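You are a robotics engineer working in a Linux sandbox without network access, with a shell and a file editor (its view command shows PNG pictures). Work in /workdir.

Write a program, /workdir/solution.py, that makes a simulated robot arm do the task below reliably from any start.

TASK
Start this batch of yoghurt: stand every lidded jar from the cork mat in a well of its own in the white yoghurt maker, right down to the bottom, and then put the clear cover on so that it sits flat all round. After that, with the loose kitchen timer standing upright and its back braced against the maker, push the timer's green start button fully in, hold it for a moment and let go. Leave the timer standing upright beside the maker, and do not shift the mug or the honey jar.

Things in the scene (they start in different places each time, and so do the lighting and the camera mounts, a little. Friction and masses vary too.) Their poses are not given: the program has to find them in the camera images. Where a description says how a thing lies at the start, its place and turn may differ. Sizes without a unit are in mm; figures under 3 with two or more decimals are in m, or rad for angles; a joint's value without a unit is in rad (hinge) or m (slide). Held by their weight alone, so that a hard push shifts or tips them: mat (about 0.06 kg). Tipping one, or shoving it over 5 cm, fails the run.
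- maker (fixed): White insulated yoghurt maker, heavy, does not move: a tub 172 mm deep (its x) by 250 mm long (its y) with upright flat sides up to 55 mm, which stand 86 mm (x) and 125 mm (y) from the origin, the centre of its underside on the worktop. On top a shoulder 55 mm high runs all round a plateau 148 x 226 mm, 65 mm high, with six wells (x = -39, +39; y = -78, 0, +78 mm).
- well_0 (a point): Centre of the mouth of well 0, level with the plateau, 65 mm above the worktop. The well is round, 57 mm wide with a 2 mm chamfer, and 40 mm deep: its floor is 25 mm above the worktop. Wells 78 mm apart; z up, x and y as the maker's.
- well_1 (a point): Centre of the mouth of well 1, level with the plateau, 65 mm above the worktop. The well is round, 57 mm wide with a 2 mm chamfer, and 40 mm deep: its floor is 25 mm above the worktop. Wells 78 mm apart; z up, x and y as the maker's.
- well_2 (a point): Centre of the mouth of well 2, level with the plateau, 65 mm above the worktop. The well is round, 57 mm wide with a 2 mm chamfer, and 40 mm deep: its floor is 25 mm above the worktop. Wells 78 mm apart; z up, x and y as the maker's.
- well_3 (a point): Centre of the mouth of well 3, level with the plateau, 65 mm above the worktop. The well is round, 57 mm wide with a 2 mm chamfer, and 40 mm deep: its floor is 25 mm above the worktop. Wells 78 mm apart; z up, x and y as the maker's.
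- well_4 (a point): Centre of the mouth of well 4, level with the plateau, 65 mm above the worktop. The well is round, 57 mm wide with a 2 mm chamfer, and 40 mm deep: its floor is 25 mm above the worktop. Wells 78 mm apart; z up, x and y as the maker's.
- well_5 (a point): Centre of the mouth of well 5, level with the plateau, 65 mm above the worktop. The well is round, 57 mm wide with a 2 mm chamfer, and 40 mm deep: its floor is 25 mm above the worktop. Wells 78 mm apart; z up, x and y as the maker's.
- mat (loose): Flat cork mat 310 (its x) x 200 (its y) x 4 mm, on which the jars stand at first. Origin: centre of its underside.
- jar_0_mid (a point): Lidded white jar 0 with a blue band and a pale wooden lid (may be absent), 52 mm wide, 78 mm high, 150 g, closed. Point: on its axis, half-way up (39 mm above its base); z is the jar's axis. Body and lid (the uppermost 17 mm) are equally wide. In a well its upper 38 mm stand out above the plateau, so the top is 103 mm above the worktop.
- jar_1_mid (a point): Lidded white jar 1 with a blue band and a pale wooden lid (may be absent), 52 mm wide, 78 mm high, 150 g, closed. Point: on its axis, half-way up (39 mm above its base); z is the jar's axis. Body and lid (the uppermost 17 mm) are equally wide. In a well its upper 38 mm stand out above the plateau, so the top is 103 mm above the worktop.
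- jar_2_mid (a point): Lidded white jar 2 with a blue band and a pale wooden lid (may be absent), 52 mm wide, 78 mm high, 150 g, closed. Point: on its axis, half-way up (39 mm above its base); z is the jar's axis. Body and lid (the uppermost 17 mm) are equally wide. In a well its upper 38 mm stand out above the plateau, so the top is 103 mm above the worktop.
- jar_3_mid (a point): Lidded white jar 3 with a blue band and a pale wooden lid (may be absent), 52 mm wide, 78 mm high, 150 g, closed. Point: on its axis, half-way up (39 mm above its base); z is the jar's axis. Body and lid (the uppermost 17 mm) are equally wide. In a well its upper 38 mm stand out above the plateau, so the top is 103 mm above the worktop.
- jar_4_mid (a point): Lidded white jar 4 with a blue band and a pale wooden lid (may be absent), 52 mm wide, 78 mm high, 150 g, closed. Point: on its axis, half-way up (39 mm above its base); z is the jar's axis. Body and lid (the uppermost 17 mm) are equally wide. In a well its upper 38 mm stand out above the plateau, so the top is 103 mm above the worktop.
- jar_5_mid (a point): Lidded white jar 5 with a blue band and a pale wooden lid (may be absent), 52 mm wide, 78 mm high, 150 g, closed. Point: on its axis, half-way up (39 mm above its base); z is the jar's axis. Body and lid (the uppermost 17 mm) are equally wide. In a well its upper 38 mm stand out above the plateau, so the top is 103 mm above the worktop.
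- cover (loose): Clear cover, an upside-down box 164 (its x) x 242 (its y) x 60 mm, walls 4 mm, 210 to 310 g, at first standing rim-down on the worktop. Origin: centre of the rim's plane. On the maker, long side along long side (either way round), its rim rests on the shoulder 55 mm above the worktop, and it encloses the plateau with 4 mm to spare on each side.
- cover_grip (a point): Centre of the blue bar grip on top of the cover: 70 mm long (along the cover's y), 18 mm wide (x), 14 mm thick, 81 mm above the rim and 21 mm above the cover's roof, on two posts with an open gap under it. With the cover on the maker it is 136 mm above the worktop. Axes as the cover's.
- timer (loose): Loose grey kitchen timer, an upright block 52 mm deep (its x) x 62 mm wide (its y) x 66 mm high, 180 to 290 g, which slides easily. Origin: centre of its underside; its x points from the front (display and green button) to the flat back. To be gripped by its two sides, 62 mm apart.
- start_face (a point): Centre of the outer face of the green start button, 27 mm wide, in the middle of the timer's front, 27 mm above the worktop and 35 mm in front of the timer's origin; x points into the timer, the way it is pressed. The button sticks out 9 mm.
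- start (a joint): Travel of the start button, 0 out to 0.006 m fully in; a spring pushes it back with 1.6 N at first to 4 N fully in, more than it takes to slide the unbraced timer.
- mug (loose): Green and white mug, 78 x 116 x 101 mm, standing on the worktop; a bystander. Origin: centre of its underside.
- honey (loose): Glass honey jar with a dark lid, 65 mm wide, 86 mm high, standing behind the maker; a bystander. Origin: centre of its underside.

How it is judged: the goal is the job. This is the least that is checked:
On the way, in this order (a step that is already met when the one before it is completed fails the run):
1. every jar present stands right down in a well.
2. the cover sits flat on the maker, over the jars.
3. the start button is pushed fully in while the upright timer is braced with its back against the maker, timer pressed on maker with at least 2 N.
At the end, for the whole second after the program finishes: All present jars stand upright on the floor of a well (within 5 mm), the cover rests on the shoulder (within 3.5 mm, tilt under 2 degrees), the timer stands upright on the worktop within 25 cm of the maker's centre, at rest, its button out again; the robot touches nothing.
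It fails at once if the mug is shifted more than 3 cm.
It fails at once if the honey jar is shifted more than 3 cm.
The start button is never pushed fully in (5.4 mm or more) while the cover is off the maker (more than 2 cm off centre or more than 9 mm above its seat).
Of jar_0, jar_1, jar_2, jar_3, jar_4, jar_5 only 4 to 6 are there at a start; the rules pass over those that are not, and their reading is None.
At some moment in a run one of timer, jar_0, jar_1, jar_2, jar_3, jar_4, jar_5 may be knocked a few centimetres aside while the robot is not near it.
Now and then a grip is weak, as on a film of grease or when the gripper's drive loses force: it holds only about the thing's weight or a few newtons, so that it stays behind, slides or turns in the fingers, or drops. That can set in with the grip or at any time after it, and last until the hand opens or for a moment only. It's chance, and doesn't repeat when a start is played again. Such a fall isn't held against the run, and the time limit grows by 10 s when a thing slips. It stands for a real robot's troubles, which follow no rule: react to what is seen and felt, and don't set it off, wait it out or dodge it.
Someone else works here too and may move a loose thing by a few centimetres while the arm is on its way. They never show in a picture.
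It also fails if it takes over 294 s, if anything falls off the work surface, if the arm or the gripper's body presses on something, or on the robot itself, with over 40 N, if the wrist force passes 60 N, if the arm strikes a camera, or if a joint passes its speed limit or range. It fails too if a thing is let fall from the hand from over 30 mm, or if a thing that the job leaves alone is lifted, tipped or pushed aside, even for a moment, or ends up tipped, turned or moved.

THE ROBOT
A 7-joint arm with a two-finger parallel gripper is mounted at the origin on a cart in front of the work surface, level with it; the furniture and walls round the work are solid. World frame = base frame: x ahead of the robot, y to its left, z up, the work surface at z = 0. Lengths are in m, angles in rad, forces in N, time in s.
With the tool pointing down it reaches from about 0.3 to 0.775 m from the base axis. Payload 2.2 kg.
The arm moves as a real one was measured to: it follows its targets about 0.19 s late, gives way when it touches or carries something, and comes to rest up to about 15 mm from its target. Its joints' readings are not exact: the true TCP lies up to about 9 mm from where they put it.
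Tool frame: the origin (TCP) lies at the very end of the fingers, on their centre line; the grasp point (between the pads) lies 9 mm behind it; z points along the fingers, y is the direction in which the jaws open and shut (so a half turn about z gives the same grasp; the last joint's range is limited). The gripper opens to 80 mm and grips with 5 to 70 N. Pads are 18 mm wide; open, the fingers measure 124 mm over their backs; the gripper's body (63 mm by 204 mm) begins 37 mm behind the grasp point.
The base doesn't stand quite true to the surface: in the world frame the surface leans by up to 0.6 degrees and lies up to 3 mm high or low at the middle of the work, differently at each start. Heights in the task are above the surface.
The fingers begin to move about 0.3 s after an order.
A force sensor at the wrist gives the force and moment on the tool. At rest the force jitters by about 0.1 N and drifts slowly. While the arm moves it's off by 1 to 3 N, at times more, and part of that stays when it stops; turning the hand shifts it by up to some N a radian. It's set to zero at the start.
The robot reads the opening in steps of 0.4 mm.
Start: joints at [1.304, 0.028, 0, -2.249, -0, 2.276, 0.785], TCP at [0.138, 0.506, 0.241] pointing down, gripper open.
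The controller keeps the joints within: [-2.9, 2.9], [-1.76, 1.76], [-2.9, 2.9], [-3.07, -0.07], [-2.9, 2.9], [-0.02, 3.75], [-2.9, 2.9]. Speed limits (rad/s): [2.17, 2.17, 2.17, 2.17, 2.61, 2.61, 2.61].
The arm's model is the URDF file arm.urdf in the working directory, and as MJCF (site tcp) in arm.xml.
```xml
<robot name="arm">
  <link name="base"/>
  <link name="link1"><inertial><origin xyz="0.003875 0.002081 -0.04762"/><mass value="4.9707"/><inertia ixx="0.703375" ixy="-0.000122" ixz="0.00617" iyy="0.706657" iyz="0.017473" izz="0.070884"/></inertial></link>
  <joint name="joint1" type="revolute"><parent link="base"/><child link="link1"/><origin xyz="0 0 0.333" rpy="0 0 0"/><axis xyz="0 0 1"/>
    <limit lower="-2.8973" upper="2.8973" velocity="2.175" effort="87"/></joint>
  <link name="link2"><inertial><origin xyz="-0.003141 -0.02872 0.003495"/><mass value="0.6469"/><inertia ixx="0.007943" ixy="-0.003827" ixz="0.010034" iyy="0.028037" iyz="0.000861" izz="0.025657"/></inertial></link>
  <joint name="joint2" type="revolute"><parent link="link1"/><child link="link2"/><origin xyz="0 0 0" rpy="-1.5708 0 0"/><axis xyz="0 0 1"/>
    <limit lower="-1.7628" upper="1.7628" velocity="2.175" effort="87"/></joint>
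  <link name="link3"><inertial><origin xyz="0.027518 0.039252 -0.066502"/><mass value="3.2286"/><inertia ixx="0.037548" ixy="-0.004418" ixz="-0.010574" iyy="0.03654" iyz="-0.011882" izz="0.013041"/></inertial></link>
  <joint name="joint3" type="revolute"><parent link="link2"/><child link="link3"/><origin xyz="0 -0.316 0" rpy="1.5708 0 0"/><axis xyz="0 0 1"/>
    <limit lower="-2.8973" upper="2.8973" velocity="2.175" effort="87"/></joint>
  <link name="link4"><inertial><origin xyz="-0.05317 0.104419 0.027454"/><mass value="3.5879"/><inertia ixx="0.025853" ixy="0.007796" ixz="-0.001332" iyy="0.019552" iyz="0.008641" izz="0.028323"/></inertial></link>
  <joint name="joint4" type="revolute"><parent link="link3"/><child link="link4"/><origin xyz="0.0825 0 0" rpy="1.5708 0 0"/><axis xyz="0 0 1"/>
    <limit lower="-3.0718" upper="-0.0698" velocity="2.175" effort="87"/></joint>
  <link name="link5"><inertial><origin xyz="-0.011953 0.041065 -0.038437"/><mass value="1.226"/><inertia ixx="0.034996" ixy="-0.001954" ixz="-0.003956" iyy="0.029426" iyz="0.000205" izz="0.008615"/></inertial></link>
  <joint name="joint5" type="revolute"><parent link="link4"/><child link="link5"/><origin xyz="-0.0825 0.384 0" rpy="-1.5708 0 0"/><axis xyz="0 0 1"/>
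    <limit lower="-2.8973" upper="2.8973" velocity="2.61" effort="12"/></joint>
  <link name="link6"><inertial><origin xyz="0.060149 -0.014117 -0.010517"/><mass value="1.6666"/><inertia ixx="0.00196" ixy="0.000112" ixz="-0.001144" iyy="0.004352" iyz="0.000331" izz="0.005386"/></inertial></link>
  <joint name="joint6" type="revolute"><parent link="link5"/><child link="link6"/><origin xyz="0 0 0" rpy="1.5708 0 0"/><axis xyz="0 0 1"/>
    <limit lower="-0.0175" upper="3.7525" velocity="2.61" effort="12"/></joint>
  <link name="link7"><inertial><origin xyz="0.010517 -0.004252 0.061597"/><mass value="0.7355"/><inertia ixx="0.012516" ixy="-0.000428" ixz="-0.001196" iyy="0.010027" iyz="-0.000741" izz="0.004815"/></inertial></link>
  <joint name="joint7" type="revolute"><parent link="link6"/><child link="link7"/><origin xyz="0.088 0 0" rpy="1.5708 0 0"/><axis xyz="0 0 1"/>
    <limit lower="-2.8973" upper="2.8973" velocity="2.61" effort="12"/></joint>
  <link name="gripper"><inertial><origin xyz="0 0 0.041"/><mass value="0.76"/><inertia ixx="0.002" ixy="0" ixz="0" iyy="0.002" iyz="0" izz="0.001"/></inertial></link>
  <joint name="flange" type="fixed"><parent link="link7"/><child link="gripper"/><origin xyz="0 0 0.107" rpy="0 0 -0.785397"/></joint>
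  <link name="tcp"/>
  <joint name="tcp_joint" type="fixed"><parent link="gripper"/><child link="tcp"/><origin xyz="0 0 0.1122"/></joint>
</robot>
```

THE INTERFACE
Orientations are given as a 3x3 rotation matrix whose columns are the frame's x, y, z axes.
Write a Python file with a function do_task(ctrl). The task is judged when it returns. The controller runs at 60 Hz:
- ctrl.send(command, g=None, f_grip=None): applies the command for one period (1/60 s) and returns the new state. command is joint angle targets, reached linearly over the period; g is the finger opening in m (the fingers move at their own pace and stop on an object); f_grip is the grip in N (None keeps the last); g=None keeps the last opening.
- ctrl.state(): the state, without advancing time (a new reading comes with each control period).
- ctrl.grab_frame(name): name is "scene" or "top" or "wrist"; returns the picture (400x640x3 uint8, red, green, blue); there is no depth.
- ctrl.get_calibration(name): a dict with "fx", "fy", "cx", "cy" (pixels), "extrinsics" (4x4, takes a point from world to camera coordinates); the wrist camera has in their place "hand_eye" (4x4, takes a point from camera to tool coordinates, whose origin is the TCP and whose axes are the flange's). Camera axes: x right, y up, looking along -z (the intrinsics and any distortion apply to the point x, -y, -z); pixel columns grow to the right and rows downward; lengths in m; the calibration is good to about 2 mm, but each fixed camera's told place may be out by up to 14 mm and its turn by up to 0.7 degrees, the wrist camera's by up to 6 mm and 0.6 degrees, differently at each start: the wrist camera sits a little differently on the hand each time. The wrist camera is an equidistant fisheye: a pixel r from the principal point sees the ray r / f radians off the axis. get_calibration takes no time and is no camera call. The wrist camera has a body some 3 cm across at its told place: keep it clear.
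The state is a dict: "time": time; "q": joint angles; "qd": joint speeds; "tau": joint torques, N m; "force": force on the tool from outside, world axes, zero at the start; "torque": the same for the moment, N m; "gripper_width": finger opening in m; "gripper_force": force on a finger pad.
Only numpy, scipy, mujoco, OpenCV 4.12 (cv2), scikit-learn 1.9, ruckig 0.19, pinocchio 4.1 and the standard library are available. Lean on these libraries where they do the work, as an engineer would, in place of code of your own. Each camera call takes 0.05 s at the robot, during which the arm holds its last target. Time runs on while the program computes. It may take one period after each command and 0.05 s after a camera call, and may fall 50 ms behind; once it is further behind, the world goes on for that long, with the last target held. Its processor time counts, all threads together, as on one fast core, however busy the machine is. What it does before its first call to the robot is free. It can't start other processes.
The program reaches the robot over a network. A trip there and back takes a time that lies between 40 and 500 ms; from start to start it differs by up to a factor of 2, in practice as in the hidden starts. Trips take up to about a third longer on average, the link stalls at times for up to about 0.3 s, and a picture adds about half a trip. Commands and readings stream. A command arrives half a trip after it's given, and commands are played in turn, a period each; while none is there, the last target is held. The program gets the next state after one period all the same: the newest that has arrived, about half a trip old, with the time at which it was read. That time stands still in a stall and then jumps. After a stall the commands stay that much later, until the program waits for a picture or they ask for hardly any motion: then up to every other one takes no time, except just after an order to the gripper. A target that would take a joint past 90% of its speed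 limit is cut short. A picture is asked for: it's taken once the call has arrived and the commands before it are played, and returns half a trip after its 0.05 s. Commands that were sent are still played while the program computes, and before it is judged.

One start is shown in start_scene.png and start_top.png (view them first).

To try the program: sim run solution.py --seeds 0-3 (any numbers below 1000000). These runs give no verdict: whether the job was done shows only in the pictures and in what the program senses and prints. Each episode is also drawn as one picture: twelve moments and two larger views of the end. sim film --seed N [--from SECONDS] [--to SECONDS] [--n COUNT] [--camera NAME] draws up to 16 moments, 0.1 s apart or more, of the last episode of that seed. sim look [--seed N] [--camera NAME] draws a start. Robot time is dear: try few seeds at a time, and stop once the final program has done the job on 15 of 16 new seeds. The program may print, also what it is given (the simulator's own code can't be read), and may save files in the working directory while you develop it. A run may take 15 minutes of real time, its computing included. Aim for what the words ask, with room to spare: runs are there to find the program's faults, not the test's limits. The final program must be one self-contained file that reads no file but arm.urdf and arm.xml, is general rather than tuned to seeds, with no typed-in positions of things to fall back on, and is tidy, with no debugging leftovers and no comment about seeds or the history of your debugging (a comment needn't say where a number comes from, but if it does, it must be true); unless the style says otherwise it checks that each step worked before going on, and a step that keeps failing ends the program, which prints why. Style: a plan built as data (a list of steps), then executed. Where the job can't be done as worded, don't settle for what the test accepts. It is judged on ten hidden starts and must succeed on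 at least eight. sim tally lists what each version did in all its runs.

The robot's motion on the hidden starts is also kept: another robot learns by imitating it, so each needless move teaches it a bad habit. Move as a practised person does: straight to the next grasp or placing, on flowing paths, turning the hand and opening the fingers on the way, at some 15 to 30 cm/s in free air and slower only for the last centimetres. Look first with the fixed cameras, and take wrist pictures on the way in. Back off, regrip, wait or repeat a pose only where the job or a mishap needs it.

View /workdir/start_scene.png

View /workdir/start_top.png

```bash
cd /workdir; ls -la; cat arm.xml; sim --help; nproc; which python python3
```

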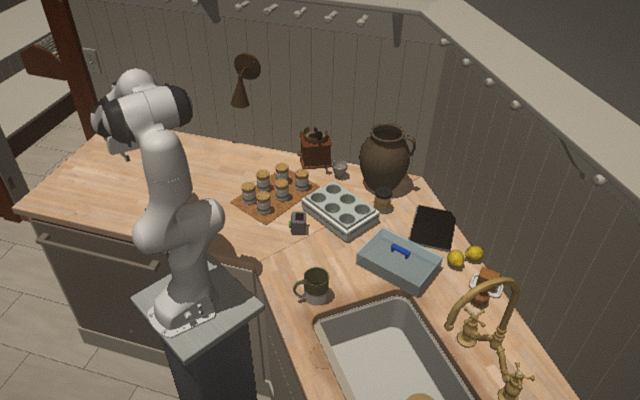

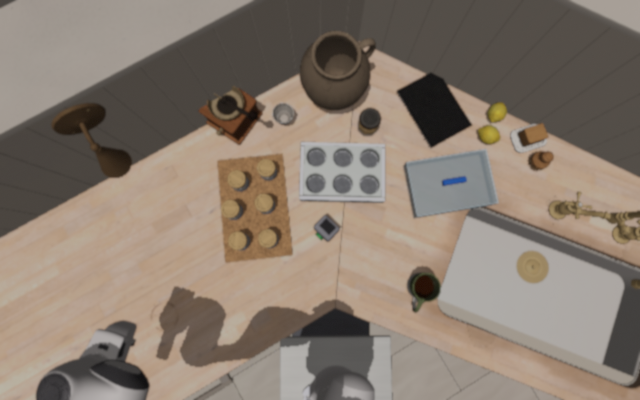

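```text
total 704
drwxr-xr-x  3 agent agent   4096 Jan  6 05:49 .
drwxr-xr-x 23 root  root    4096 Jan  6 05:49 ..
-rw-r--r--  1 agent agent   3571 Jan  1  1970 arm.urdf
-rw-r--r--  1 agent agent   2543 Jan  1  1970 arm.xml
drwxr-xr-x  2 agent agent   4096 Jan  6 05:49 pics
-rw-r--r--  1 agent agent 441936 Jan  1  1970 start_scene.png
-rw-r--r--  1 agent agent 257932 Jan  1  1970 start_top.png
<mujoco model="arm">
  <compiler angle="radian" eulerseq="XYZ"/>
  <worldbody>
    <body name="link1" pos="0 0 0.333" euler="0 0 0">
      <joint name="joint1" axis="0 0 1" range="-2.8973 2.8973" armature="0.187"/>
      <inertial pos="0.003875 0.002081 -0.04762" mass="4.9707" fullinertia="0.703375 0.706657 0.070884 -0.000122 0.00617 0.017473"/>
      <body name="link2" pos="0 0 0" euler="-1.5708 0 0">
        <joint name="joint2" axis="0 0 1" range="-1.7628 1.7628" armature="0.0886"/>
        <inertial pos="-0.003141 -0.02872 0.003495" mass="0.6469" fullinertia="0.007943 0.028037 0.025657 -0.003827 0.010034 0.000861"/>
        <body name="link3" pos="0 -0.316 0" euler="1.5708 0 0">
          <joint name="joint3" axis="0 0 1" range="-2.8973 2.8973" armature="0.0942"/>
          <inertial pos="0.027518 0.039252 -0.066502" mass="3.2286" fullinertia="0.037548 0.03654 0.013041 -0.004418 -0.010574 -0.011882"/>
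          <body name="link4" pos="0.0825 0 0" euler="1.5708 0 0">
            <joint name="joint4" axis="0 0 1" range="-3.0718 -0.0698" armature="0.119"/>
            <inertial pos="-0.05317 0.104419 0.027454" mass="3.5879" fullinertia="0.025853 0.019552 0.028323 0.007796 -0.001332 0.008641"/>
            <body name="link5" pos="-0.0825 0.384 0" euler="-1.5708 0 0">
              <joint name="joint5" axis="0 0 1" range="-2.8973 2.8973" armature="0.0706"/>
              <inertial pos="-0.011953 0.041065 -0.038437" mass="1.226" fullinertia="0.034996 0.029426 0.008615 -0.001954 -0.003956 0.000205"/>
              <body name="link6" pos="0 0 0" euler="1.5708 0 0">
                <joint name="joint6" axis="0 0 1" range="-0.0175 3.7525" armature="0.0382"/>
                <inertial pos="0.060149 -0.014117 -0.010517" mass="1.6666" fullinertia="0.00196 0.004352 0.005386 0.000112 -0.001144 0.000331"/>
                <body name="link7" pos="0.088 0 0" euler="1.5708 0 0">
                  <joint name="joint7" axis="0 0 1" range="-2.8973 2.8973" armature="0.0348"/>
                  <inertial pos="0.010517 -0.004252 0.061597" mass="0.7355" fullinertia="0.012516 0.010027 0.004815 -0.000428 -0.001196 -0.000741"/>
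                  <body name="gripper" pos="0 0 0.107" euler="0 0 -0.785397">
                    <inertial pos="0 0 0.041" mass="0.76" diaginertia="0.002 0.002 0.001"/>
                    <site name="tcp" pos="0 0 0.1122"/>
                  </body>
                </body>
              </body>
            </body>
          </body>
        </body>
      </body>
    </body>
  </worldbody>
</mujoco>usage: sim [-h] {run,look,film,tally} ...

positional arguments:
  {run,look,film,tally}

options:
  -h, --help            show this help message and exit
4
/bin/python
/bin/python3
```

```bash
cd /workdir; for c in run look film tally; do sim $c --help; done; ls pics; python -c "import matplotlib, PIL; print('ok')"; python --version; for s in 0 1 2 3 4 5; do sim look --seed $s --camera top; done; ls pics
```

```text
usage: sim run [-h] [--seeds SEEDS] [--film] program

positional arguments:
  program

options:
  -h, --help     show this help message and exit
  --seeds SEEDS
  --film
usage: sim look [-h] [--seed SEED] [--camera CAMERA]

options:
  -h, --help       show this help message and exit
  --seed SEED
  --camera CAMERA
usage: sim film [-h] [--seed SEED] [--from START] [--to STOP] [--n N]
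                [--camera CAMERA]

options:
  -h, --help       show this help message and exit
  --seed SEED
  --from START
  --to STOP
  --n N
  --camera CAMERA
usage: sim tally [-h] [program]

positional arguments:
  program

options:
  -h, --help  show this help message and exit
Python 3.13.15
picture: /workdir/pics/look_1.png
picture: /workdir/pics/look_2.png
picture: /workdir/pics/look_3.png
picture: /workdir/pics/look_4.png
picture: /workdir/pics/look_5.png
picture: /workdir/pics/look_6.png
look_1.png
look_2.png
look_3.png
look_4.png
look_5.png
look_6.png
Traceback (most recent call last):
  File "<string>", line 1, in <module>
    import matplotlib, PIL; print('ok')
    ^^^^^^^^^^^^^^^^^^^^^^
ModuleNotFoundError: No module named 'matplotlib'
```

```bash
cd /workdir; python -c "
import cv2,numpy as np
im=[cv2.imread(f'pics/look_{i}.png') for i in range(1,7)]
print(im[0].shape)
cv2.imwrite('m.png',np.vstack([np.hstack(im[i:i+2]) for i in (0,2,4)]))"; sim look --seed 0 --camera wrist
```

View /workdir/m.png

```text
(400, 640, 3)
picture: /workdir/pics/look_7.png
```

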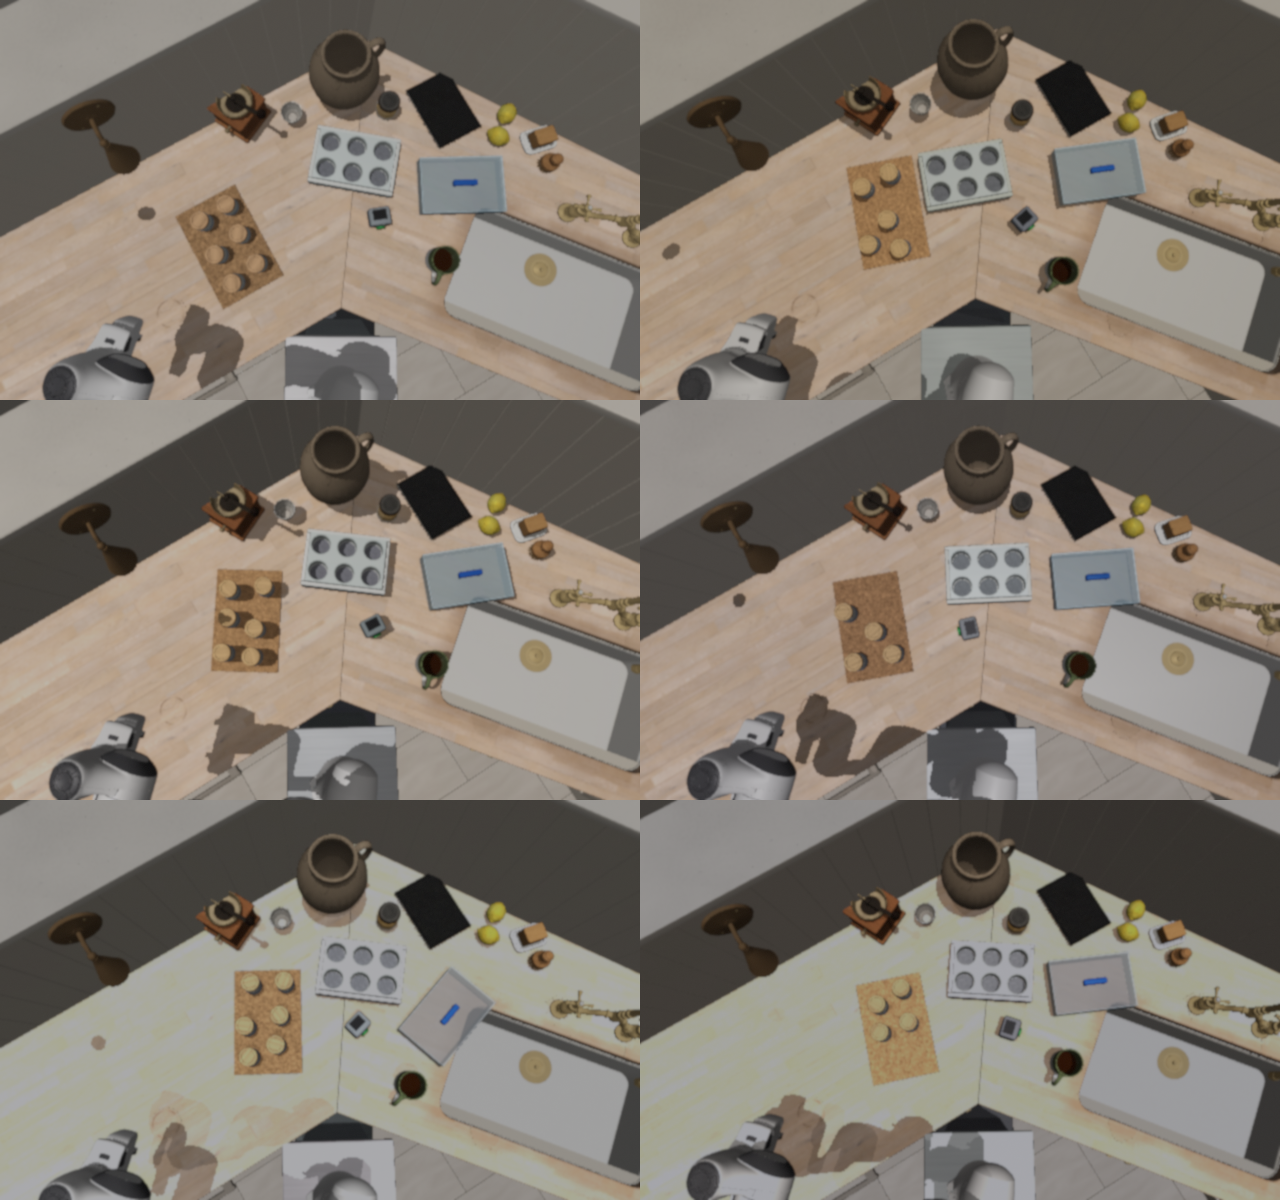

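```bash
cd /workdir; mkdir -p data; cat > probe.py <<'E'
import numpy as np, mujoco, pickle, time
from scipy.spatial.transform import Rotation as Rot
m=mujoco.MjModel.from_xml_path('arm.xml'); d=mujoco.MjData(m)
def fk(q):
    d.qpos[:]=q; mujoco.mj_kinematics(m,d); return d.site_xpos[0].copy(), d.site_xmat[0].reshape(3,3).copy()
def ik(p,R,q):
    q=q.copy()
    for i in range(30):
        pp,RR=fk(q); mujoco.mj_comPos(m,d)
        J=np.zeros((6,7)); mujoco.mj_jacSite(m,d,J[:3],J[3:],0)
        e=np.r_[p-pp,Rot.from_matrix(R@RR.T).as_rotvec()]
        if np.abs(e).max()<1e-6:break
        J[:,2]=0
        q+=J.T@np.linalg.solve(J@J.T+1e-6*np.eye(6),e)
    return q
def down(a): return np.array([[np.cos(a),np.sin(a),0],[np.sin(a),-np.cos(a),0],[0,0,-1]])
def do_task(c):
    out={'cal':{n:c.get_calibration(n) for n in('top','scene','wrist')},'fr':[],'log':[]}
    s=c.state(); q=np.array(s['q']); print(s, out['cal'], fk(q))
    for n in('top','scene','wrist'):
        t=c.state()['time']; im=c.grab_frame(n); out['fr'].append((n,im,c.state())); print(n,t,c.state()['time'])
    p,R=fk(q); a=np.arctan2(R[1,0],R[0,0])
    for P,A in [((.40,.27,.22),0.3),((.42,.27,.15),0.),((.53,-.02,.2),0.),((.53,-.02,.2),0.8),((.38,-.05,.18),0),((.50,-.33,.2),0)]:
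        P=np.array(P); T=max(1,np.linalg.norm(P-p)/.2); N=int(T*60)
        for i in range(N+45):
            u=min(1,(i+1)/N); u=u**3*(10-15*u+6*u*u)
            q=ik(p+(P-p)*u,down(a+(A-a)*u),q); s=c.send(q); out['log'].append((q.copy(),s))
        p,a=P,A
        s0=c.state(); im=c.grab_frame('wrist'); out['fr'].append(('wrist',im,c.state()))
        print(P,np.round((fk(c.state()['q'])[0]-P)*1000,1),s0['time'],c.state()['time'],np.round(c.state()['force'],2))
    out['fr'].append(('top',c.grab_frame('top'),c.state()))
    import os
    pickle.dump(out,open('data/p%d.pk'%len(os.listdir('data')),'wb'))
E
sim run probe.py --seeds 0; ls data
```

```text
seed 0: ran (14.93 s)
  peaks (forces smoothed over 0.04 s; joint_speed as a share of its limit): {'wrist_N': 1.34, 'joint_speed': 0.53}
  printed:
    {'time': 0.0, 'q': array([ 1.30388369e+00,  2.99556091e-02,  1.31212443e-04, -2.25056870e+00,
           -1.22193634e-07,  2.27606989e+00,  7.85430815e-01]), 'qd': array([-0.00393183, -0.00231427, -0.00332698, -0.00071611,  0.00143511,
            0.00597821,  0.00052179]), 'tau': array([-1.04779901e-01, -2.99079126e+01,  5.15704566e-03,  2.12508975e+01,
            4.65652895e-01,  2.39814571e+00,  1.33665484e-01]), 'force': array([0., 0., 0.]), 'torque': array([-0.00221537, -0.00143298, -0.00333227]), 'gripper_force': 0.0, 'gripper_width': 0.08058} {'top': {'fx': 462.82656104522243, 'fy': 462.82656104522243, 'cx': 327.397287023126, 'cy': 193.8055347651428, 'extrinsics': array([[-0.00306433, -0.99998706, -0.00405993,  0.04201465],
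           [ 0.98880172, -0.00363577,  0.14919098, -0.56491979],
           [-0.14920381, -0.00355729,  0.98880007, -1.31249064],
           [ 0.        ,  0.        ,  0.        ,  1.        ]])}, 'scene': {'fx': 516.5046450301747, 'fy': 516.5046450301747, 'cx': 316.2468037592328, 'cy': 197.8943226693561, 'extrinsics': array([[ 0.70512326, -0.70816696, -0.0360658 , -0.36141676],
           [ 0.47540517,  0.4343996 ,  0.76504047, -0.31954086],
           [-0.52610942, -0.55659369,  0.64297149, -1.65993478],
           [ 0.        ,  0.        ,  0.        ,  1.        ]])}, 'wrist': {'fx': 339.44957900247806, 'fy': 339.44957900247806, 'cx': 319.72774571476697, 'cy': 201.01917898260783, 'hand_eye': array([[ 4.22665281e-04,  9.43224159e-01,  3.32156601e-01,
             7.13355054e-02],
           [ 9.99999817e-01, -2.54933626e-04, -5.48553449e-04,
            -2.28388540e-03],
           [-4.32730979e-04,  3.32156772e-01, -9.43224094e-01,
            -9.17083615e-02],
           [ 0.00000000e+00,  0.00000000e+00,  0.00000000e+00,
             1.00000000e+00]])}} (array([0.13813456, 0.50545313, 0.23915199]), array([[ 2.63658255e-01,  9.64615426e-01, -1.18509175e-03],
           [ 9.64605869e-01, -2.63660918e-01, -4.29387936e-03],
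           [-4.45440465e-03, -1.10297257e-05, -9.99990079e-01]]))
    top 0.0 0.1
    scene 0.1 0.225
    wrist 0.225 0.3583
    [0.4  0.27 0.22] [-5.1 -5.5 -2.7] 2.8583 2.9917 [ 1.08 -0.91 -0.23]
    [0.42 0.27 0.15] [-5.3 -3.3 -3.1] 4.7417 4.875 [ 1.16 -1.43 -0.14]
    [ 0.53 -0.02  0.2 ] [-3.2 -0.4 -4.2] 7.1917 7.325 [ 1.19 -1.16 -0.03]
    [ 0.53 -0.02  0.2 ] [-3.  -0.4 -4.1] 9.075 9.2 [ 0.64 -0.3  -0.04]
    [ 0.38 -0.05  0.18] [-0.2  1.2 -4.2] 10.95 11.0833 [ 1.3  -1.39 -0.05]
    [ 0.5  -0.33  0.2 ] [-1.9  2.  -4.7] 13.35 13.4833 [ 1.13 -1.28  0.08]
seed 0 drawn, picture: /workdir/pics/film_1_0.png
1 run
p0.pk
```

```bash
cd /workdir; cat > mont.py <<'E'
import cv2,numpy as np
def mont(ims,path='m.png',cols=2):
    ims=list(ims)
    while len(ims)%cols: ims.append(np.zeros_like(ims[0]))
    cv2.imwrite(path,np.vstack([np.hstack(ims[i:i+cols]) for i in range(0,len(ims),cols)])[:,:,::-1])
E
python -c "
import pickle;from mont import *
o=pickle.load(open('data/p0.pk','rb'));mont([f[1] for f in o['fr'][2:]])"
```

View /workdir/m.png

View /workdir/pics/film_1_0.png

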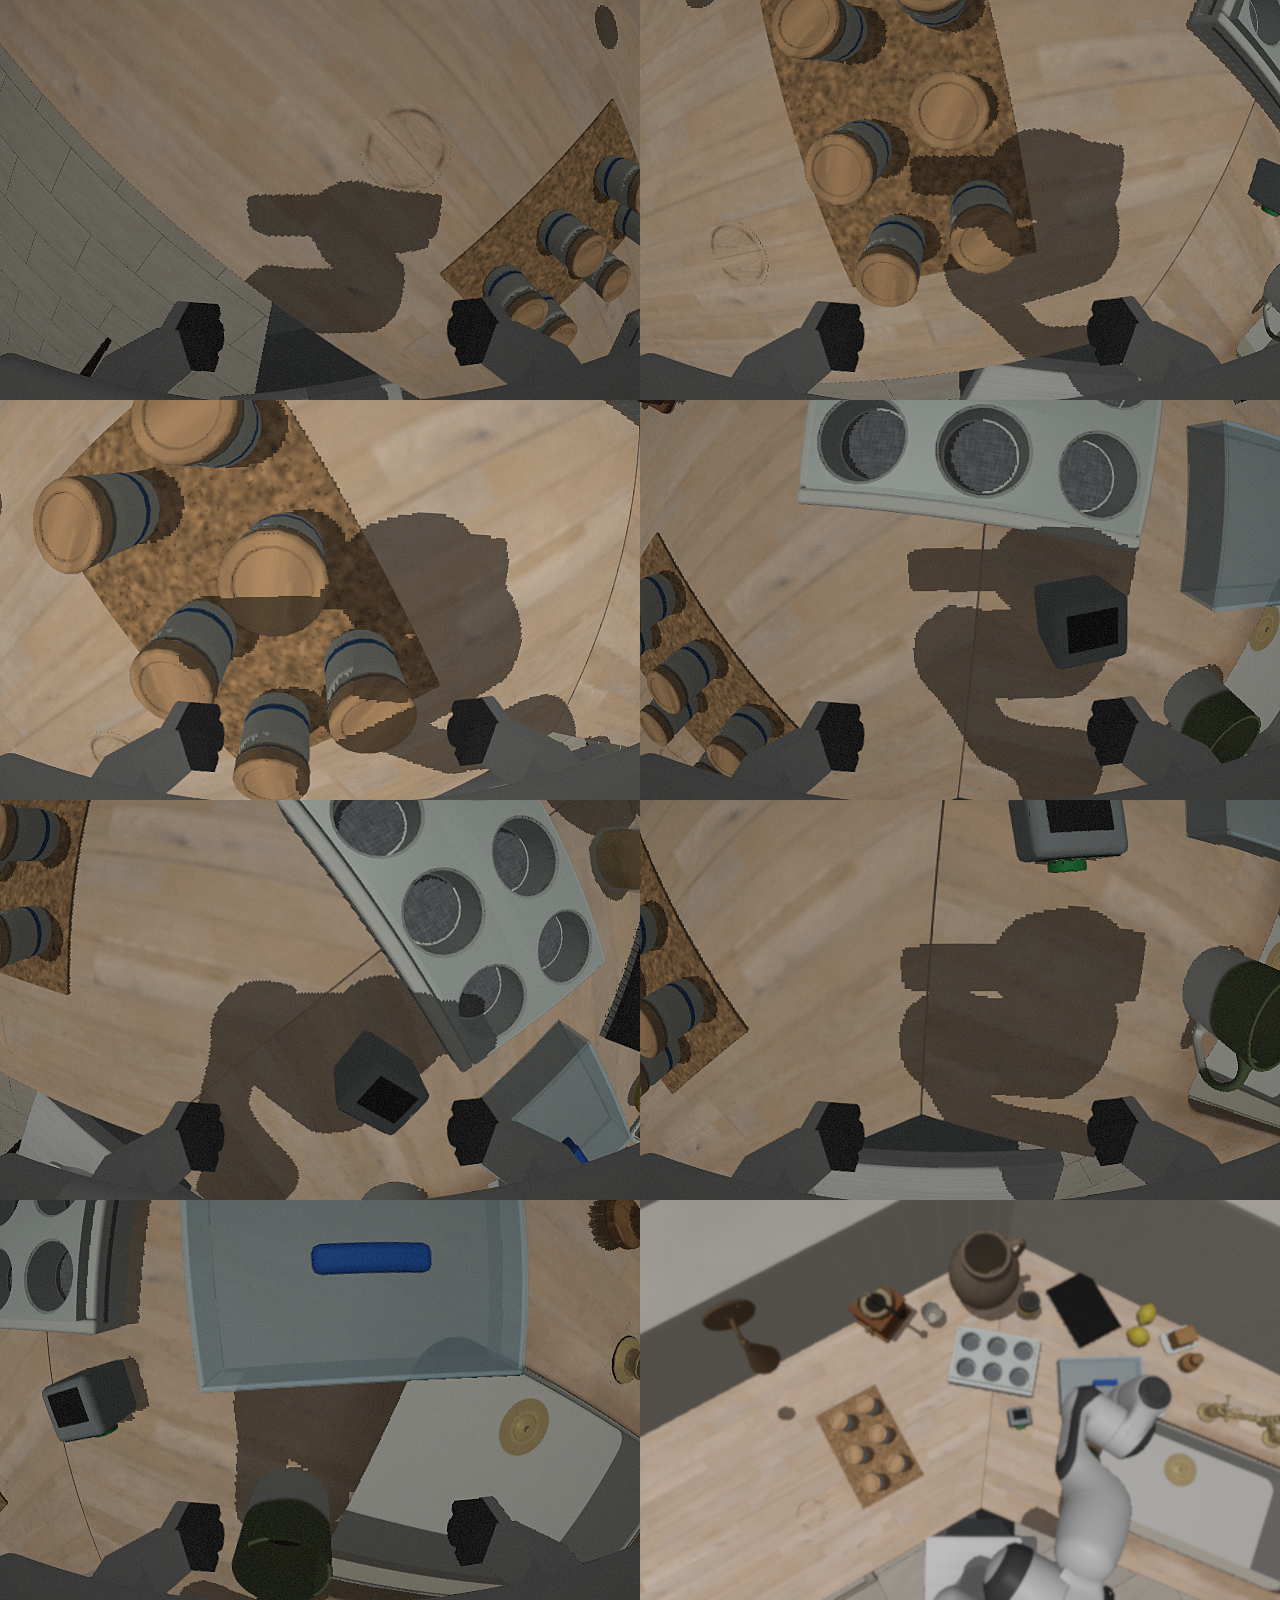

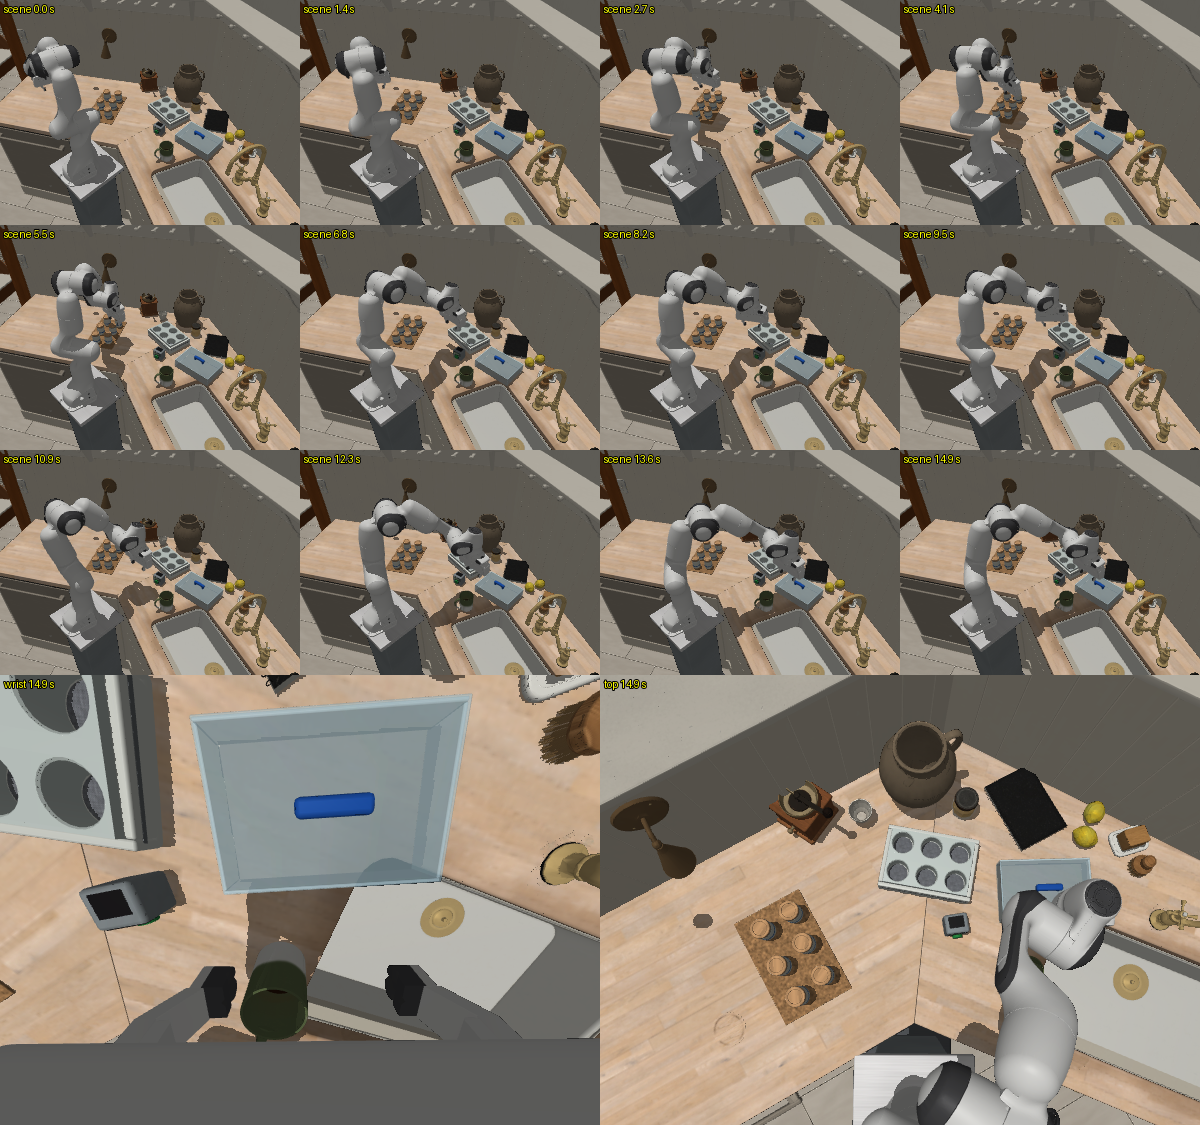

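```bash
cd /workdir; mkdir -p looks; time (for s in $(seq 0 35); do f=$(sim look --seed $s --camera top | awk '{print $2}'); cp $f looks/top$s.png; done); python -c "
import cv2,numpy as np;from mont import *
ims=[cv2.imread(f'looks/top{i}.png')[70:320,160:530,::-1].copy() for i in range(6,36)]
for i,m in enumerate(ims): cv2.putText(m,str(i+6),(5,20),0,.6,(255,0,0),2)
mont(ims,cols=5)
import pickle
o=pickle.load(open('data/p0.pk','rb'))
L=o['log'];np.set_printoptions(precision=1,suppress=True,linewidth=200)
for i in range(0,len(L),10): print(i,round(L[i][1]['time'],3),(L[i][0]-L[i][1]['q'])*1000,L[i][1]['qd']*1000,L[i][1]['force'])
"
```

View /workdir/m.png

```text
0 0.375 [-0.  -2.1  0.  -3.8 -0.   6.1  0. ] [ 0.4 -0.3  0.6 -1.9 -3.3 -1.4  0.1] [-0. -0.  0.]
10 0.542 [-5.9 -6.1  0.  -9.  -0.   7.7  4. ] [  1.5   2.    3.1 -12.4   4.3  -5.5   0.5] [-0.1  0.1 -0.1]
20 0.708 [-34.8 -24.8   0.  -31.8  -0.   15.1  22.8] [-16.3   0.5   3.  -29.   -1.9  -2.2   0.6] [-0.8  0.   0.1]
30 0.875 [-83.9 -59.2   0.3 -72.7   0.   28.6  49.3] [-171.5   -8.5   -2.9  -69.5   -2.1   -3.3  112.5] [-1.   0.4 -0.3]
40 1.042 [-135.7  -90.1    1.6 -106.    -0.    41.    70.3] [-389.  -117.7  -11.5 -209.1    5.2   55.4  195.3] [-0.4  1.5  0.3]
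50 1.208 [-176.4  -91.1    4.5 -105.9   -0.    43.4   82.7] [-607.9 -212.8  -20.9 -305.1    2.6   82.6  239.1] [ 0.8  2.  -0.6]
60 1.375 [-192.7  -63.4    7.6  -74.9    0.    40.2   86.8] [-759.7 -198.1  -15.6 -278.6    0.7   89.2  248.6] [ 0.1  1.9 -1.3]
70 1.542 [-177.2  -26.2    9.5  -32.9    0.    33.6   85.1] [-796.9  -89.2   -5.2 -157.     1.4   74.6  242.3] [ 0.3  1.  -0. ]
80 1.708 [-134.9   -0.8   10.1   -2.2    0.    26.2   76.8] [-696.9   -3.5    1.7  -27.9    1.7   46.2  217.7] [ 2.2 -0.4 -0.5]
90 1.875 [-80.3  14.1  10.1  12.8   0.   21.6  60.6] [-490.5    2.     0.     2.2   -3.3   35.7  179.3] [ 2.1 -1.5  0.2]
100 2.042 [-31.7  16.3  10.1  17.5  -0.   15.6  40. ] [-252.8   27.     0.     2.3    0.6   34.6  124.5] [ 2.4 -1.4 -0.2]
110 2.208 [-8.1 11.  10.1 15.7 -0.  12.2 23.7] [-50.8  28.6   0.9  17.8   0.4   7.7  75. ] [ 0.7 -1.3 -0. ]
120 2.375 [-6.4  7.9 10.1 13.5 -0.  11.7 15.1] [ 2.1  5.2 -1.  10.1  1.6 -2.5 25.5] [ 0.8 -0.9 -0.2]
130 2.542 [-6.4  7.6 10.1 13.   0.1 11.7 12.8] [ 4.3  0.3 -4.3 -2.7 -0.2  0.9  7.1] [ 0.8 -0.9 -0.2]
140 2.708 [-6.4  7.6 10.1 12.9  0.  11.7 12.3] [ 1.3  0.2  0.7 -0.8  1.8  0.3  1.5] [ 1.1 -0.9 -0.2]
150 3.008 [-6.4  7.6 10.1 12.9  0.  11.7 12.1] [ 0.3  0.7  0.1 -1.6 -3.2  0.3  0.7] [ 1.1 -0.9 -0.1]
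160 3.175 [-7.5 15.5 10.1 12.6 -0.  19.9 24.8] [-4.9  1.1  2.1 -0.7 -0.2  2.3  2.1] [ 1.1 -0.9 -0.3]
170 3.342 [-11.8  47.1  10.1  12.4   0.   50.8  70.7] [  0.4  35.9  -0.7   0.3  -1.   50.7 105.7] [ 1.1 -1.2  0.1]
180 3.508 [-18.4  85.2  10.1  15.2  -0.   82.3 116.8] [ -3.9 168.8   0.6  -0.8   4.1 191.8 327.6] [ 1.4 -0.7  0. ]
190 3.675 [-21.4  97.7  10.1  21.5  -0.   86.3 126.9] [-36.5 314.8  -2.1  -2.7   0.4 312.6 466.9] [ 0.3 -1.5  0.4]
200 3.842 [-17.9  72.3  10.1  26.4  -0.   58.   93.7] [-43.1 341.1  -0.2   7.4   1.8 303.3 432.1] [ 1.9 -0.9  0.1]
210 4.008 [-12.7  28.7  10.1  22.5  -0.   23.2  42.6] [-21.4 227.8  -1.   47.4   0.3 152.7 247.5] [ 1.2 -0.8 -0.8]
220 4.175 [-10.7   4.8  10.1  14.2  -0.   10.9  17.6] [ 1.3 60.5 -1.9 42.6 -1.4 13.1 69.3] [ 1.3 -1.6 -0.4]
230 4.342 [-10.7   2.1  10.1  10.   -0.1  10.7  11.3] [ 1.4 -1.1 -1.5 16.6 -0.3  0.2 16.4] [ 1.  -1.5 -0.2]
240 4.508 [-10.7   2.1  10.1   8.7  -0.   10.8  10. ] [-4.1  0.1  0.8  1.4  0.6 -2.1  2. ] [ 1.3 -1.4 -0.2]
250 4.675 [-10.7   2.2  10.1   8.7  -0.1  10.7   9.6] [-2.  -1.1  1.8 -1.7 -3.3 -2.  -1.6] [ 1.1 -1.3 -0.1]
260 4.975 [-12.1   1.5  10.1   8.2  -0.   10.6   8.2] [-1.6  0.4  1.4  1.9 -0.3  1.6  0.8] [ 1.2 -1.4 -0.2]
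270 5.142 [-33.4  -7.5  10.1   1.5  -0.    8.3 -13.4] [-7.   0.4  1.3 -1.9  1.3  0.9 -0. ] [ 0.8 -1.3 -0.5]
280 5.308 [-85.  -29.4  10.1 -12.7  -0.    0.6 -72.8] [-106.9   -3.3   -0.6    1.4    3.     0.3    0.4] [ 1.1 -1.1 -0.7]
290 5.475 [-146.3  -55.2   10.1  -22.3    0.   -16.1 -145.2] [-349.8  -19.7   -3.8    2.2   -0.8   -3.4 -322.1] [ 0.4 -0.3 -0.1]
300 5.642 [-186.2  -62.5   10.1  -11.    -0.   -42.7 -188.5] [-615.2  -79.5    3.3   -8.6    0.9    2.5 -600.8] [-0.1 -0.4 -0.2]
310 5.808 [-189.3  -40.9   10.1   26.    -0.   -67.4 -194.6] [-772.5 -125.1   -0.4   -1.9    2.9  -97.  -750.2] [ 2.4 -1.6  0.7]
320 5.975 [-157.9   -5.1   10.1   67.8   -0.   -76.8 -165.8] [-753.   -59.5   -0.6  136.2   -6.1 -173.4 -737.6] [ 2.  -2.6  0.7]
330 6.142 [-106.8   16.7   10.1   77.7   -0.   -68.5 -116.1] [-586.4   -3.8    1.9  223.7   -1.6 -201.6 -581.8] [ 0.7 -1.8  0.1]
340 6.308 [-53.3  25.2  10.1  61.8  -0.  -48.8 -62.8] [-352.4   27.4   -1.2  206.     0.6 -150.  -353.1] [ 0.4 -3.3  0.2]
350 6.475 [-16.8  17.9  10.1  36.8  -0.  -32.8 -25.6] [-125.9   65.7    1.5  117.8    1.3  -54.8 -137.1] [ 1.  -2.2  0.5]
360 6.642 [ -9.2   9.1  10.1  25.2  -0.  -28.9 -16.2] [ 0.4 36.1  5.7 25.6  1.9 -2.  -6.7] [ 1.4 -1.3  0.1]
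370 6.808 [ -9.2   5.4   9.9  23.4  -0.  -28.9 -15.8] [-2.4  4.4  0.5  3.2 -3.1  0.3 -1.1] [ 1.2 -1.5 -0.1]
380 6.975 [ -9.2   5.2   9.9  23.3  -0.  -28.9 -15.7] [ 4.2  1.   2.   1.8  0.4  2.4 -2.4] [ 1.1 -1.2 -0. ]
390 7.142 [ -9.2   5.2   9.9  23.1  -0.1 -28.9 -15.7] [-1.3 -2.5  1.4 -3.4 -2.1  0.8  1.7] [ 1.1 -1.2  0.1]
400 7.442 [ -9.1   5.2   9.9  23.1  -0.  -29.  -26.3] [-0.4  1.9  1.2 -0.1  1.7  1.2  1.3] [ 1.1 -1.2 -0.1]
410 7.608 [  -9.2    5.1    9.9   23.1   -0.   -28.9 -123.6] [   2.6   -0.1   -3.    -0.2    0.4   -2.9 -113. ] [ 1.2 -1.2 -0.2]
420 7.775 [  -9.2    5.2    9.9   23.1   -0.   -28.9 -276.1] [  -0.2    2.8   -0.2    2.1   -1.3    2.9 -653.5] [ 1.1 -1.  -0. ]
430 7.942 [  -9.2    5.2    9.9   23.1   -0.   -28.9 -359.7] [   -0.7    -0.3     2.1    -1.1    -2.4     2.4 -1221.6] [ 0.8 -0.7  0.6]
440 8.108 [  -9.2    5.2    9.9   22.9   -0.   -28.9 -310.4] [   -1.7     1.5     2.2     3.6     1.3     0.2 -1365.6] [ 0.9 -0.8  0.6]
450 8.275 [  -9.2    5.2    9.9   22.7   -0.   -28.9 -165. ] [  -1.8   -1.5   -2.    -0.3    0.8    1.2 -975.2] [ 1.1 -0.4 -0. ]
460 8.442 [ -9.2   5.2   9.9  22.6  -0.  -28.9 -55.3] [   2.4   -3.6    2.5   -0.1   -0.2    1.4 -361.6] [ 0.3 -0.5  0.1]
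470 8.608 [ -9.2   5.2   9.9  22.7  -0.  -28.9 -24.2] [ -3.3   0.4  -0.6   1.   -0.8  -0.7 -80.4] [ 0.6 -0.5 -0.2]
480 8.775 [ -9.2   5.2   9.9  22.6  -0.  -28.9 -17.5] [  0.8   0.3   2.4  -2.4   0.8  -1.3 -15.8] [ 1.  -0.3 -0.1]
490 8.942 [ -9.2   5.2   9.9  22.7  -0.  -28.9 -16.1] [-0.3  2.5  0.7 -0.1 -1.7 -0.5 -7.3] [ 0.7 -0.3 -0. ]
500 9.233 [ -9.2   5.1   9.9  22.5  -0.  -28.9 -15.5] [ 1.7  3.2 -0.1 -0.7 -0.5 -3.1 -1.6] [ 0.6 -0.3  0. ]
510 9.4 [-13.1 -15.3   9.9  -8.4  -0.  -18.3  26.7] [ 3.6  0.2 -2.1  0.6  0.1  1.7 -2.5] [ 0.7 -0.3  0. ]
520 9.567 [ -28.   -86.8    9.9 -114.    -0.    16.8  167.4] [ -6.3  -2.6   3.4 -33.7  -1.9   0.6 233.8] [ 1.4 -0.3  0.7]
530 9.733 [ -50.1 -189.5    9.9 -247.3    0.    60.4  328.8] [ -48.7 -101.9   -2.  -233.4   -3.1   -2.2  608.1] [ 2.1 -0.2  0.1]
540 9.9 [ -62.8 -245.7    9.9 -301.2    0.    81.7  370. ] [-144.3 -429.5    0.6 -687.6   -0.1  163.8 1123.6] [ 0.9  0.4 -0.9]
550 10.067 [ -51.8 -208.5    9.9 -233.1    0.    60.4  271.1] [-183.4 -632.8   -1.7 -864.2    0.2  201.9 1155.5] [ 1.3  0.3 -1.5]
560 10.233 [ -26.2 -113.9    9.9 -111.3    0.    34.5  120.5] [-131.6 -551.2    2.3 -653.4   -1.6  120.2  752.5] [-1.5 -0.1  0. ]
570 10.4 [-12.7 -44.8   9.9 -34.9   0.1  21.4  38.7] [ -28.2 -267.7   -2.4 -258.5    1.3   37.5  258.6] [-0.2 -1.1  0.2]
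580 10.567 [-11.7 -21.7   9.9 -14.5   0.   18.4  15.4] [ -0.4 -39.7  -3.4 -26.2  -1.9   8.8  62.3] [ 0.9 -1.4  0.1]
590 10.733 [-11.7 -20.6   9.9 -13.8   0.1  17.5  10.1] [ 1.   1.   0.8  2.8 -3.8 -0.2 16.2] [ 1.3 -1.4 -0.1]
600 10.9 [-11.7 -20.6   9.9 -13.8   0.   17.4   9. ] [ 0.7  0.7  1.4 -0.3  2.  -2.9  5.8] [ 1.4 -1.3  0.1]
610 11.2 [-14.5 -18.9   9.9 -11.8   0.   17.1   6. ] [ 0.4  4.6 -4.   0.1  0.9  1.5  0.8] [ 1.3 -1.3  0. ]
620 11.367 [-43.9   0.2   9.9  10.6  -0.   13.5 -23.6] [-7.5  2.9 -1.  -1.8 -0.1  6.1  1.4] [ 1.1 -1.2  0. ]
630 11.533 [-102.    50.6    9.9   70.7    0.     0.5  -92.3] [-150.4    3.1   -5.7   22.3   -0.1   10.2  -48.7] [ 0.9 -0.8 -0.7]
640 11.7 [-149.9  126.5    9.9  156.5    0.   -21.6 -148.9] [-413.   141.1   -4.7  249.2    0.2   -0.8 -389.7] [ 0.2 -0.9  0.3]
650 11.867 [-158.8  187.8    9.9  234.8    0.   -58.7 -160.7] [-585.5  416.5   -1.7  541.4   -0.9   -2.4 -569.1] [-0.6 -1.1  0.1]
660 12.033 [-135.5  210.8    9.9  279.9   -0.   -95.2 -139.3] [-588.2  623.2    1.   818.8   -1.9 -173.7 -573.8] [ 0.6 -2.2 -0.9]
670 12.2 [ -97.8  192.3    9.9  269.8   -0.1 -103.8 -103.1] [-472.5  689.1   -4.   945.8    2.2 -271.7 -464.5] [ 1.5 -2.8  1.4]
680 12.367 [-58.9 138.5   9.9 204.8  -0.1 -88.9 -65.3] [-310.7  611.6   -4.5  854.6   -0.9 -272.  -308.9] [ 1.5 -1.4 -1.1]
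690 12.533 [-27.4  69.3   9.9 111.9  -0.1 -60.4 -34.4] [-164.7  416.2   -3.2  574.5    1.3 -182.3 -158.8] [ 1.3 -0.7  0.7]
700 12.7 [-12.2  20.4   9.9  45.7  -0.1 -39.4 -18.9] [-32.  179.4   1.3 231.2   0.9 -74.4 -35.5] [ 1.3 -2.8 -0. ]
710 12.867 [-11.1   5.4   9.8  26.4  -0.1 -32.9 -17.2] [  1.2  24.2   0.2  34.7   1.5 -17.2  -1.5] [ 1.3 -1.6 -0.1]
720 13.033 [-11.1   4.8   9.8  24.4  -0.1 -31.2 -17.1] [ 1.3 -1.8 -2.6  6.2  1.9 -8.   3.2] [ 1.2 -1.5  0.2]
730 13.2 [-11.1   4.8   9.8  24.2  -0.1 -30.9 -17. ] [-0.9  0.3  0.8  0.5  1.3  0.  -1.6] [ 1.3 -1.4  0.2]

real	1m55.227s
user	0m1.323s
sys	0m0.374s
```

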